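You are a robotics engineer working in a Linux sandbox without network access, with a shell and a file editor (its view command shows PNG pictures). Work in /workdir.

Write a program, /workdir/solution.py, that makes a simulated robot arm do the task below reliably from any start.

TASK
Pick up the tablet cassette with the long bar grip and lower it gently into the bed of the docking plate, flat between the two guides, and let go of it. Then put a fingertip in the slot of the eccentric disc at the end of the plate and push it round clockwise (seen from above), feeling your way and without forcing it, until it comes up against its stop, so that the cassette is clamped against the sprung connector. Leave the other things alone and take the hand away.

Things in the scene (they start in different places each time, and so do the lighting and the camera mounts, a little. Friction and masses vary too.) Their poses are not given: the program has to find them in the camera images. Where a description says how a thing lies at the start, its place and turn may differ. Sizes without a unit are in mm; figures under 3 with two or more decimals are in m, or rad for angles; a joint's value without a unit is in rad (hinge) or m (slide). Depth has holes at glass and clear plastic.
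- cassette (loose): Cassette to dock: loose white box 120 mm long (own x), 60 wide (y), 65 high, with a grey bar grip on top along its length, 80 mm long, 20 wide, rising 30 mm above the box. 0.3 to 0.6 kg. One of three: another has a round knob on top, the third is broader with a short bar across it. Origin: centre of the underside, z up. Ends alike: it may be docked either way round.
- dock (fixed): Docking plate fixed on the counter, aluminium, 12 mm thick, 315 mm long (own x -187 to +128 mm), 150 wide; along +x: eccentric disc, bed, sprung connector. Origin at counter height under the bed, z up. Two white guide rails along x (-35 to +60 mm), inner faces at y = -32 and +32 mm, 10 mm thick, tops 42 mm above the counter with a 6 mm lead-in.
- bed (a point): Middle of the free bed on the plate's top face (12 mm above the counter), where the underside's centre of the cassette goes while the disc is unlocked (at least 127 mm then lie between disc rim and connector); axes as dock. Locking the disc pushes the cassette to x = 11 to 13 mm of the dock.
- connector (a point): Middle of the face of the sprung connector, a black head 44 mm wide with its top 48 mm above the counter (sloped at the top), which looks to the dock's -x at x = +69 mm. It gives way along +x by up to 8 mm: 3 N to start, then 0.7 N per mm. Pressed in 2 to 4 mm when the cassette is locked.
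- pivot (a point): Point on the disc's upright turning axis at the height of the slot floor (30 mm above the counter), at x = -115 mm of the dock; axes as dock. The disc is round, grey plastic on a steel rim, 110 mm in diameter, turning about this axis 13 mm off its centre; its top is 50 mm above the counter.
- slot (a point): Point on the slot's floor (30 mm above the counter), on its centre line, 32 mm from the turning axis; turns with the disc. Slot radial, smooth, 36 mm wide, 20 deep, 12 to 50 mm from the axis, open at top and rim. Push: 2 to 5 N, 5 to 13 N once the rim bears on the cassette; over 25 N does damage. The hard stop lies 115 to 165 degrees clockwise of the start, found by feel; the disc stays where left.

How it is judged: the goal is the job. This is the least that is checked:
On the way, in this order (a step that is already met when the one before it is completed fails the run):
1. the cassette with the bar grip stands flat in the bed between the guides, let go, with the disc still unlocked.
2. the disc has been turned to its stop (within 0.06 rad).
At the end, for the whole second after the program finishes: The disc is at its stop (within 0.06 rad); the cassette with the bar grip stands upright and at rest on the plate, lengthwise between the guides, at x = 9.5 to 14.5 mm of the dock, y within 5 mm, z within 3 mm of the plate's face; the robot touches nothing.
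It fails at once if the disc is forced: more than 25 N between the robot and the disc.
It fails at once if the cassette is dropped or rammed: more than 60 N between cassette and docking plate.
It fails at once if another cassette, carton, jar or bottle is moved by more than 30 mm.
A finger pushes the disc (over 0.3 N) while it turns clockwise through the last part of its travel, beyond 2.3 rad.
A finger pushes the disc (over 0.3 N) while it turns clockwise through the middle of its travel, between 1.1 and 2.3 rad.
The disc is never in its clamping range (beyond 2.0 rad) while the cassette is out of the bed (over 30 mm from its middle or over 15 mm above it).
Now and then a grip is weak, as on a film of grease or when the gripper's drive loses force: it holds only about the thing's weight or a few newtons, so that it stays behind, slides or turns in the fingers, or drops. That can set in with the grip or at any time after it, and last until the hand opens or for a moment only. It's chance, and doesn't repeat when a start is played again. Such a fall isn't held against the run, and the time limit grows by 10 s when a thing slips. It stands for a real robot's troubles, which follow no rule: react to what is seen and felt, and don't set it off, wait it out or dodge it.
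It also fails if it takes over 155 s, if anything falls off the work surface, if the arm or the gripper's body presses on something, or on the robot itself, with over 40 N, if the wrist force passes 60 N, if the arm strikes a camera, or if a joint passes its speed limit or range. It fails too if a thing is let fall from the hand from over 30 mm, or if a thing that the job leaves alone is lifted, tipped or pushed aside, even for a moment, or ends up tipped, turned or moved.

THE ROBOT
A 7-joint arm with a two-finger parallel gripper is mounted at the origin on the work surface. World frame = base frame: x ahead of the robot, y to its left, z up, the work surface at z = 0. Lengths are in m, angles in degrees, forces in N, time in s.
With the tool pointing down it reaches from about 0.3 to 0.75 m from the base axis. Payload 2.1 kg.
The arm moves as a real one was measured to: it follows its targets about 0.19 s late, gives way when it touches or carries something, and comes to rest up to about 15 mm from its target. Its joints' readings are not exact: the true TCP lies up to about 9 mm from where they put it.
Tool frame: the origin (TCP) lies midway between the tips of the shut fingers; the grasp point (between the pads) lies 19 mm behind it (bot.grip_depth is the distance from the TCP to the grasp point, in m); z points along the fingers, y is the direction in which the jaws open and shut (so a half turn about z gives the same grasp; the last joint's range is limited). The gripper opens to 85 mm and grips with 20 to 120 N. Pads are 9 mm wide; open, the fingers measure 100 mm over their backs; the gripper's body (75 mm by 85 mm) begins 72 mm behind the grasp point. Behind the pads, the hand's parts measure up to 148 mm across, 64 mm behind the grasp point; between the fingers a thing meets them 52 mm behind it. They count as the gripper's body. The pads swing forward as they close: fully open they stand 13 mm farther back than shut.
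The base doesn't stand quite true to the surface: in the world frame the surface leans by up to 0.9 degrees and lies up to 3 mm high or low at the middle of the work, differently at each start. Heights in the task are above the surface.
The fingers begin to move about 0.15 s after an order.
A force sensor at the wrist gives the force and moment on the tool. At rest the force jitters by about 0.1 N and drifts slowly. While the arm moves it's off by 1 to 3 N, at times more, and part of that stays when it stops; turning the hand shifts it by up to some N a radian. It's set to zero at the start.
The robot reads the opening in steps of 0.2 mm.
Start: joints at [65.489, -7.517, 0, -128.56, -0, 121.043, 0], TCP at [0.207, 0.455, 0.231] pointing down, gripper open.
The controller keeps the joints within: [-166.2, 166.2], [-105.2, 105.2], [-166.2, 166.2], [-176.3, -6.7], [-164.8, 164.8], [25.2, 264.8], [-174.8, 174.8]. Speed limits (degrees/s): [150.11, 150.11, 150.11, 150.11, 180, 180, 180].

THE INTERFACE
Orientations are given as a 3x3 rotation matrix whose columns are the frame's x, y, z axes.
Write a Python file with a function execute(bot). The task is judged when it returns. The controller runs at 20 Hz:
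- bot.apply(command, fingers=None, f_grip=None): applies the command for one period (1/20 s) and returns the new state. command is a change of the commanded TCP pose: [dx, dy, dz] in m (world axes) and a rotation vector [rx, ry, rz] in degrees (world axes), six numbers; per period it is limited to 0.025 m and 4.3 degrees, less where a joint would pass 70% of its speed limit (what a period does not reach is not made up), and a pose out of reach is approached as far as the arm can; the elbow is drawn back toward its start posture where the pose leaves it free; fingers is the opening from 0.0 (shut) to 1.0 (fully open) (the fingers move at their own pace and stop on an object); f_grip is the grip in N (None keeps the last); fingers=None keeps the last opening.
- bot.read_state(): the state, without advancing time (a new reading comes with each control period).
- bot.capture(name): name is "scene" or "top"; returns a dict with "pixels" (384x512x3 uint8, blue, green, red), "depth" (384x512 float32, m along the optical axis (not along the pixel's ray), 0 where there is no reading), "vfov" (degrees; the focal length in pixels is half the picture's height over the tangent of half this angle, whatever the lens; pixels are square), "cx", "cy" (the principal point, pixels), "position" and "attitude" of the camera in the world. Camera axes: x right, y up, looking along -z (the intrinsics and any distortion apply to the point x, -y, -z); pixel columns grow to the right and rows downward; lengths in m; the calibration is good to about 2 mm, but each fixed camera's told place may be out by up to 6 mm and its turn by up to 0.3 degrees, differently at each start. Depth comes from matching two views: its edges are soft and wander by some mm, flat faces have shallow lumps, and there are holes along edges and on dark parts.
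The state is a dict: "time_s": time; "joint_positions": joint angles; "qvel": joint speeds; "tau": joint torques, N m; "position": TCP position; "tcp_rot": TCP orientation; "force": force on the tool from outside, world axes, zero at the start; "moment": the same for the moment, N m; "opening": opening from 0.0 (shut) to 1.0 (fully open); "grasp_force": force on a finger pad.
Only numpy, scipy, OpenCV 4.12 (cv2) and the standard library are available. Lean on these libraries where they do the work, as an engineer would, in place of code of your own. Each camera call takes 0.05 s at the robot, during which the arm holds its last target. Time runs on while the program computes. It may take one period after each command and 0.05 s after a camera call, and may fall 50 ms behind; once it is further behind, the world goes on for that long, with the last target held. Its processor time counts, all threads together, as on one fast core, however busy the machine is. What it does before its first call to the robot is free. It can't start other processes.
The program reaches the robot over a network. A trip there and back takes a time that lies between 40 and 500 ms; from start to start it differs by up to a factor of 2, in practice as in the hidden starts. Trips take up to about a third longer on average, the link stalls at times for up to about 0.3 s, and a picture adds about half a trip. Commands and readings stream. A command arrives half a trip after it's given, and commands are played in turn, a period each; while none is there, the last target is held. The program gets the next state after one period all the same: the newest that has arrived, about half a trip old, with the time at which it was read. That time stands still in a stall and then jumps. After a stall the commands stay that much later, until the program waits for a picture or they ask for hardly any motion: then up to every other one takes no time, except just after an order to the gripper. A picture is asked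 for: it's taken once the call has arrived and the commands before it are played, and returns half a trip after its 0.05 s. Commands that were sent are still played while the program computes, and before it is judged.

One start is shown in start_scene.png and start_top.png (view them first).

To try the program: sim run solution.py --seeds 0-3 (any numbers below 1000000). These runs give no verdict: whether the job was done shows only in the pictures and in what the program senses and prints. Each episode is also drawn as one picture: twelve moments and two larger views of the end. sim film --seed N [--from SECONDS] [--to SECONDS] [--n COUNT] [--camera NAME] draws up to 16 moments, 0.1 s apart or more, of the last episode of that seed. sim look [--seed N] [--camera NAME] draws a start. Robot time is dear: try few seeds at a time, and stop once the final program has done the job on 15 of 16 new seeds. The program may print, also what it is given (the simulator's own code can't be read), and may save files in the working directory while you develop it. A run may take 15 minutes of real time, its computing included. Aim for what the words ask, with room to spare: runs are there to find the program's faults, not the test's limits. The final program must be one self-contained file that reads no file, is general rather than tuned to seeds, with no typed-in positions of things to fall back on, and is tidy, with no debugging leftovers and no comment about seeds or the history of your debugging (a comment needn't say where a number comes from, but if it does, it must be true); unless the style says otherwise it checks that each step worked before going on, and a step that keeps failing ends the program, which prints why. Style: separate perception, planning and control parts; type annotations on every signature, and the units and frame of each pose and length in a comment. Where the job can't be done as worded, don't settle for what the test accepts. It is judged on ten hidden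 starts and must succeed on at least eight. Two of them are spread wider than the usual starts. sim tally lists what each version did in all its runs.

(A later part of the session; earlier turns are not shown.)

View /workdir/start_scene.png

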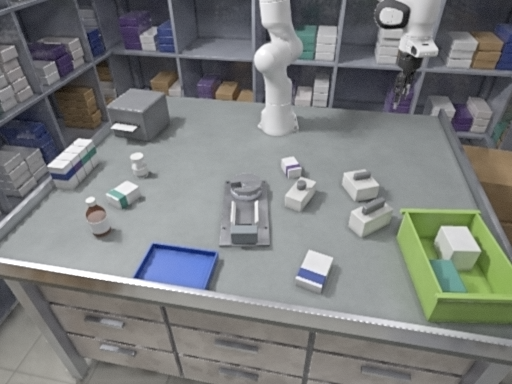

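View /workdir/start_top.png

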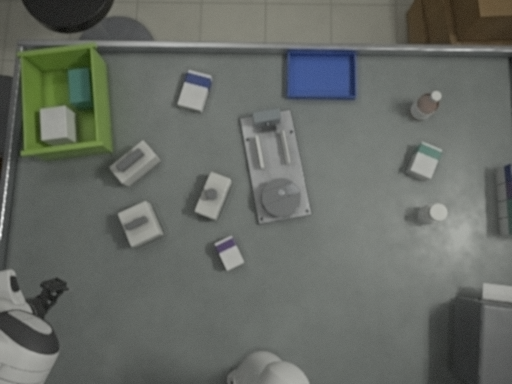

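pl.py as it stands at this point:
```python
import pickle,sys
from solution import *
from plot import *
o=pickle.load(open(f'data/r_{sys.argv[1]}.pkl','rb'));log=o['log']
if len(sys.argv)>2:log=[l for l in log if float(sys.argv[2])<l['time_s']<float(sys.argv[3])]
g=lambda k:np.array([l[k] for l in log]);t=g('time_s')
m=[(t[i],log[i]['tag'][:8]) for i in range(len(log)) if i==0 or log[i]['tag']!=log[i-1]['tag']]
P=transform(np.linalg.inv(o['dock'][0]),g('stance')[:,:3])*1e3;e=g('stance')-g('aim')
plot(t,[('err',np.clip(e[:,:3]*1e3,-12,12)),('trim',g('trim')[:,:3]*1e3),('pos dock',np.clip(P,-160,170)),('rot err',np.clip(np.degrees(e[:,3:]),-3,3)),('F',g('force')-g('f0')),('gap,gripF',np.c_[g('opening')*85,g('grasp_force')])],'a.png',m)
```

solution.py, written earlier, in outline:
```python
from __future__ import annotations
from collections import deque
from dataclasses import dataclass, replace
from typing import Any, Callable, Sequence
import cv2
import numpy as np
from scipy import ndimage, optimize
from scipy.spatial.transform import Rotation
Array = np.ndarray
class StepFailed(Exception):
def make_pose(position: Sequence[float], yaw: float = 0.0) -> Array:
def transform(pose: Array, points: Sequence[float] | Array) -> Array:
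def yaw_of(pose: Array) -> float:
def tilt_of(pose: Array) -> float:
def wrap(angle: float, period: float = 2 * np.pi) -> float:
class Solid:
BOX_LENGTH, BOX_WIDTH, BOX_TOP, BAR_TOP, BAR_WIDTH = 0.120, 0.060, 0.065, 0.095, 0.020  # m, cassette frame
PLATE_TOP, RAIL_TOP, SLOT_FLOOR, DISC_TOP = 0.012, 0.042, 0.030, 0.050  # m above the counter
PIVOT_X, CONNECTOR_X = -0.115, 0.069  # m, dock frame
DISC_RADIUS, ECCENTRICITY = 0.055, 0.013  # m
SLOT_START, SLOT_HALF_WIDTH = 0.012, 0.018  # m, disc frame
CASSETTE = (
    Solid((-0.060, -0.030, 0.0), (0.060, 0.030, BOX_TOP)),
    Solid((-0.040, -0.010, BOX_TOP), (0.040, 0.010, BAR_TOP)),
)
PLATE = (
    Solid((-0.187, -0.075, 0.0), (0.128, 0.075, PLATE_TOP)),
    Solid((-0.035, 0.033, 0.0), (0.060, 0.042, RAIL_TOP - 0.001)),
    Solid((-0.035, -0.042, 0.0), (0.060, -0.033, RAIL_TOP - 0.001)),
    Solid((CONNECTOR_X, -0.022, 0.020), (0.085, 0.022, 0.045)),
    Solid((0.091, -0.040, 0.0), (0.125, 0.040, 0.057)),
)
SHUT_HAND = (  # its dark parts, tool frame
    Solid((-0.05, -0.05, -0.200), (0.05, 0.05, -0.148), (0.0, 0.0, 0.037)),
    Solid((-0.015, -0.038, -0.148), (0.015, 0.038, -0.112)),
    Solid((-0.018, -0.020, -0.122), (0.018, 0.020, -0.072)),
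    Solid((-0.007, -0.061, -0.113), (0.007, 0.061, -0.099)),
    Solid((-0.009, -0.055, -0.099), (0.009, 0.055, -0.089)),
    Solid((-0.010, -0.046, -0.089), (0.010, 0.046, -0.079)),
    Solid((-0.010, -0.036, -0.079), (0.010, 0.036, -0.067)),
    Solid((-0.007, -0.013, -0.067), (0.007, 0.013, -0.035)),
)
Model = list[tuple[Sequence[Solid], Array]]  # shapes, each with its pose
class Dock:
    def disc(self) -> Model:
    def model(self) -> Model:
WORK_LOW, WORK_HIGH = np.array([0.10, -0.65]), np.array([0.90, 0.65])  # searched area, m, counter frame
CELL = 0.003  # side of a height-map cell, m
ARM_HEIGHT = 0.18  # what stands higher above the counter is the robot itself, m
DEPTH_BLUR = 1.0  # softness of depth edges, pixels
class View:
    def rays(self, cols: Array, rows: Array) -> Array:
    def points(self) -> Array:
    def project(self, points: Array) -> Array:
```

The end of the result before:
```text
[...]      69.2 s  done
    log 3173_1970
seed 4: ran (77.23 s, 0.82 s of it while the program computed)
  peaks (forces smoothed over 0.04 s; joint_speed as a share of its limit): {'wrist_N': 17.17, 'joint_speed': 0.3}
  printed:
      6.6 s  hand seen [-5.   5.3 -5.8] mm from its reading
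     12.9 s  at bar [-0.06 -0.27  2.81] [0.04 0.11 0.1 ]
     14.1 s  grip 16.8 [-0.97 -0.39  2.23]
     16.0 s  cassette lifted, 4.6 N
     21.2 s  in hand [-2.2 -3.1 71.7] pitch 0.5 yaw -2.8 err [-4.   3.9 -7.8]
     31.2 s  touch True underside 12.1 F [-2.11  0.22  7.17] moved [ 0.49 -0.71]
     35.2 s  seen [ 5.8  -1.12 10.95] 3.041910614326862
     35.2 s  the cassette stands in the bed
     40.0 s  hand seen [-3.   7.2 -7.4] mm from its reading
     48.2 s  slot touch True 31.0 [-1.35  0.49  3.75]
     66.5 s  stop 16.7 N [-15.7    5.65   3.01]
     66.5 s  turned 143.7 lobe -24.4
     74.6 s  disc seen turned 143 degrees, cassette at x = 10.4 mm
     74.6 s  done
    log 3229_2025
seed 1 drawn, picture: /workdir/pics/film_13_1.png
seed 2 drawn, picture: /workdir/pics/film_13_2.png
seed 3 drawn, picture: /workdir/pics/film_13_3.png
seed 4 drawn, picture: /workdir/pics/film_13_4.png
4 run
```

```bash
cd /workdir; python3 pl.py 3179_2025; cp a.png b.png; python3 pl.py 3247_1990
```

View /workdir/a.png

View /workdir/b.png

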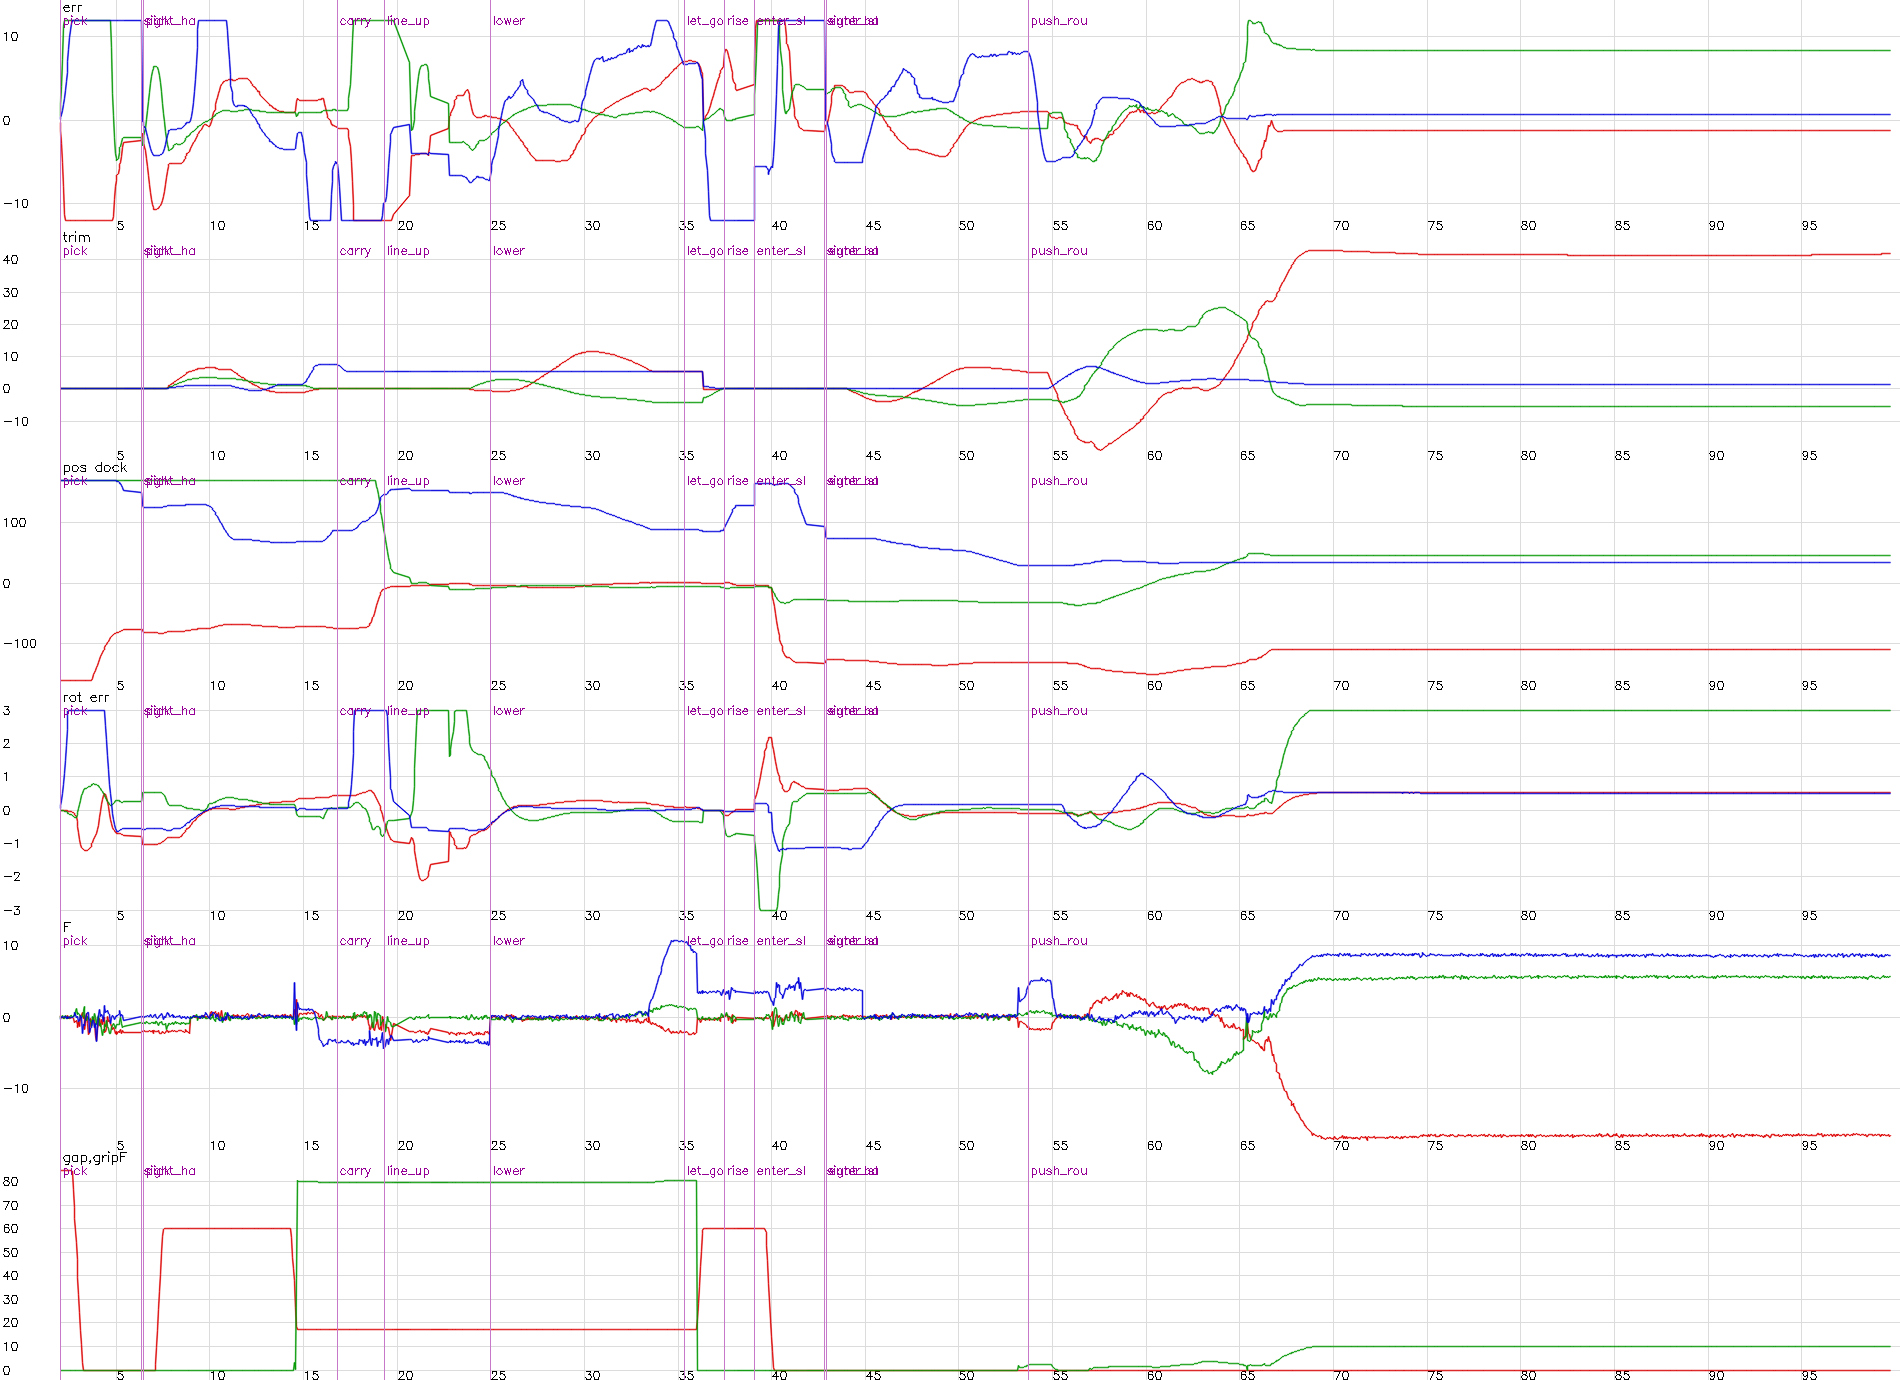

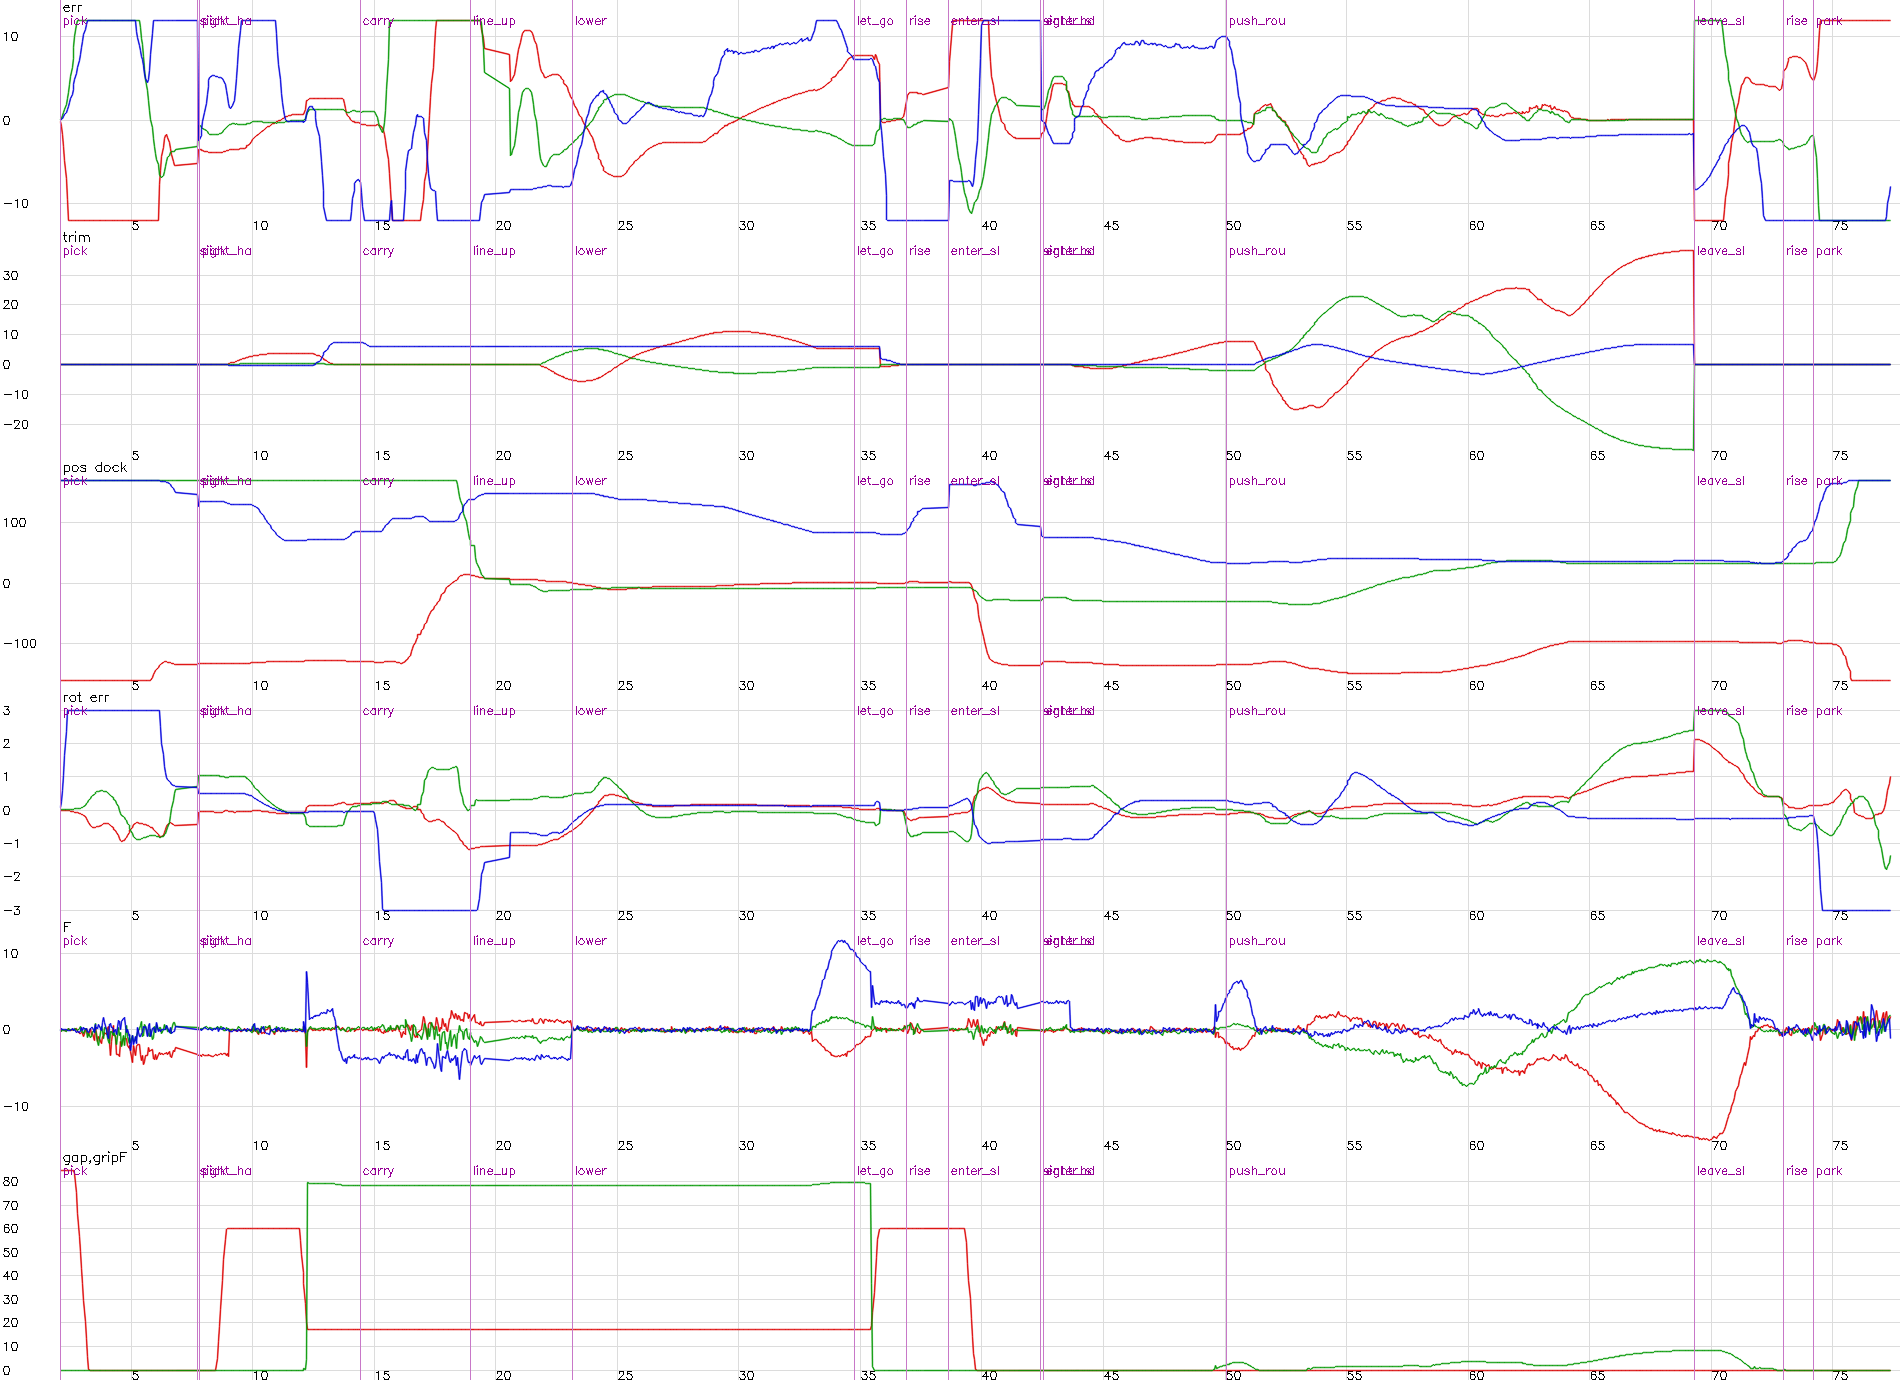

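```bash
cd /workdir; cat > t5.py <<'E'
import pickle,glob,sys
import solution as S
from solution import *
np.set_printoptions(precision=1,suppress=True,linewidth=200)
ims=[]
for f in sorted(glob.glob('data/r_*')):
    o=pickle.load(open(f,'rb'));D=Dock(*o['dock'])
    for p in o['pics']:
        if p['tag']!='line_up':continue
        v=make_view(p,o['corr']['scene']);l=o['log'][min(p['i']+1,len(o['log'])-1)];st=l['stance']
        c,a=refine_cassette([v],make_pose(st[:3]-(0,0,GRIP_HEIGHT),st[5]),D.model(),False)
        h=np.linalg.inv(pose_of(st))@c@np.diag([1,-1,-1,1.])
        print(f[7:16],transform(h,[0,0,-.03])*1e3,Rotation.from_matrix(h[:3,:3]).as_rotvec(degrees=True),round(a,2))
        m=[(CASSETTE,c)];q=Patch(v,m,D.model());e=q.error(m).reshape(q.seen.shape);R=lambda x:cv2.resize(x.astype('u1'),(270,330),interpolation=0)
        ims.append(np.vstack([R(q.grey),R(np.nan_to_num(np.clip((q.seen-np.nanmin(q.seen))*700,0,255))),R(np.clip(128+e*4e3,0,255))]))
cv2.imwrite('a.png',np.hstack(ims[:7]))
E
python3 t5.py
```

View /workdir/a.png

```text
3173_1970 [ 0.7 -4.5 39.1] [-2.9 -2.  -1.8] 0.85
3179_2025 [ 5.1 -8.1 40. ] [-0.4 -2.9 -3.5] 0.79
3229_2025 [-1.3 -3.3 41.1] [ 0.9  1.8 -3.8] 0.87
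3247_1990 [-0.4 -5.8 36.2] [ 2.9 -5.8 -0.8] 0.81
3247_1990 [ 0.7 -4.9 37.1] [ 3.3 -6.7 -0.3] 0.81
3285_1775 [ 3.4 -7.3 45.4] [-3.8 -0.8  0.5] 0.85
3285_1775 [ 3.6 -6.8 47.2] [-3.3 -0.8 -0.4] 0.86
```

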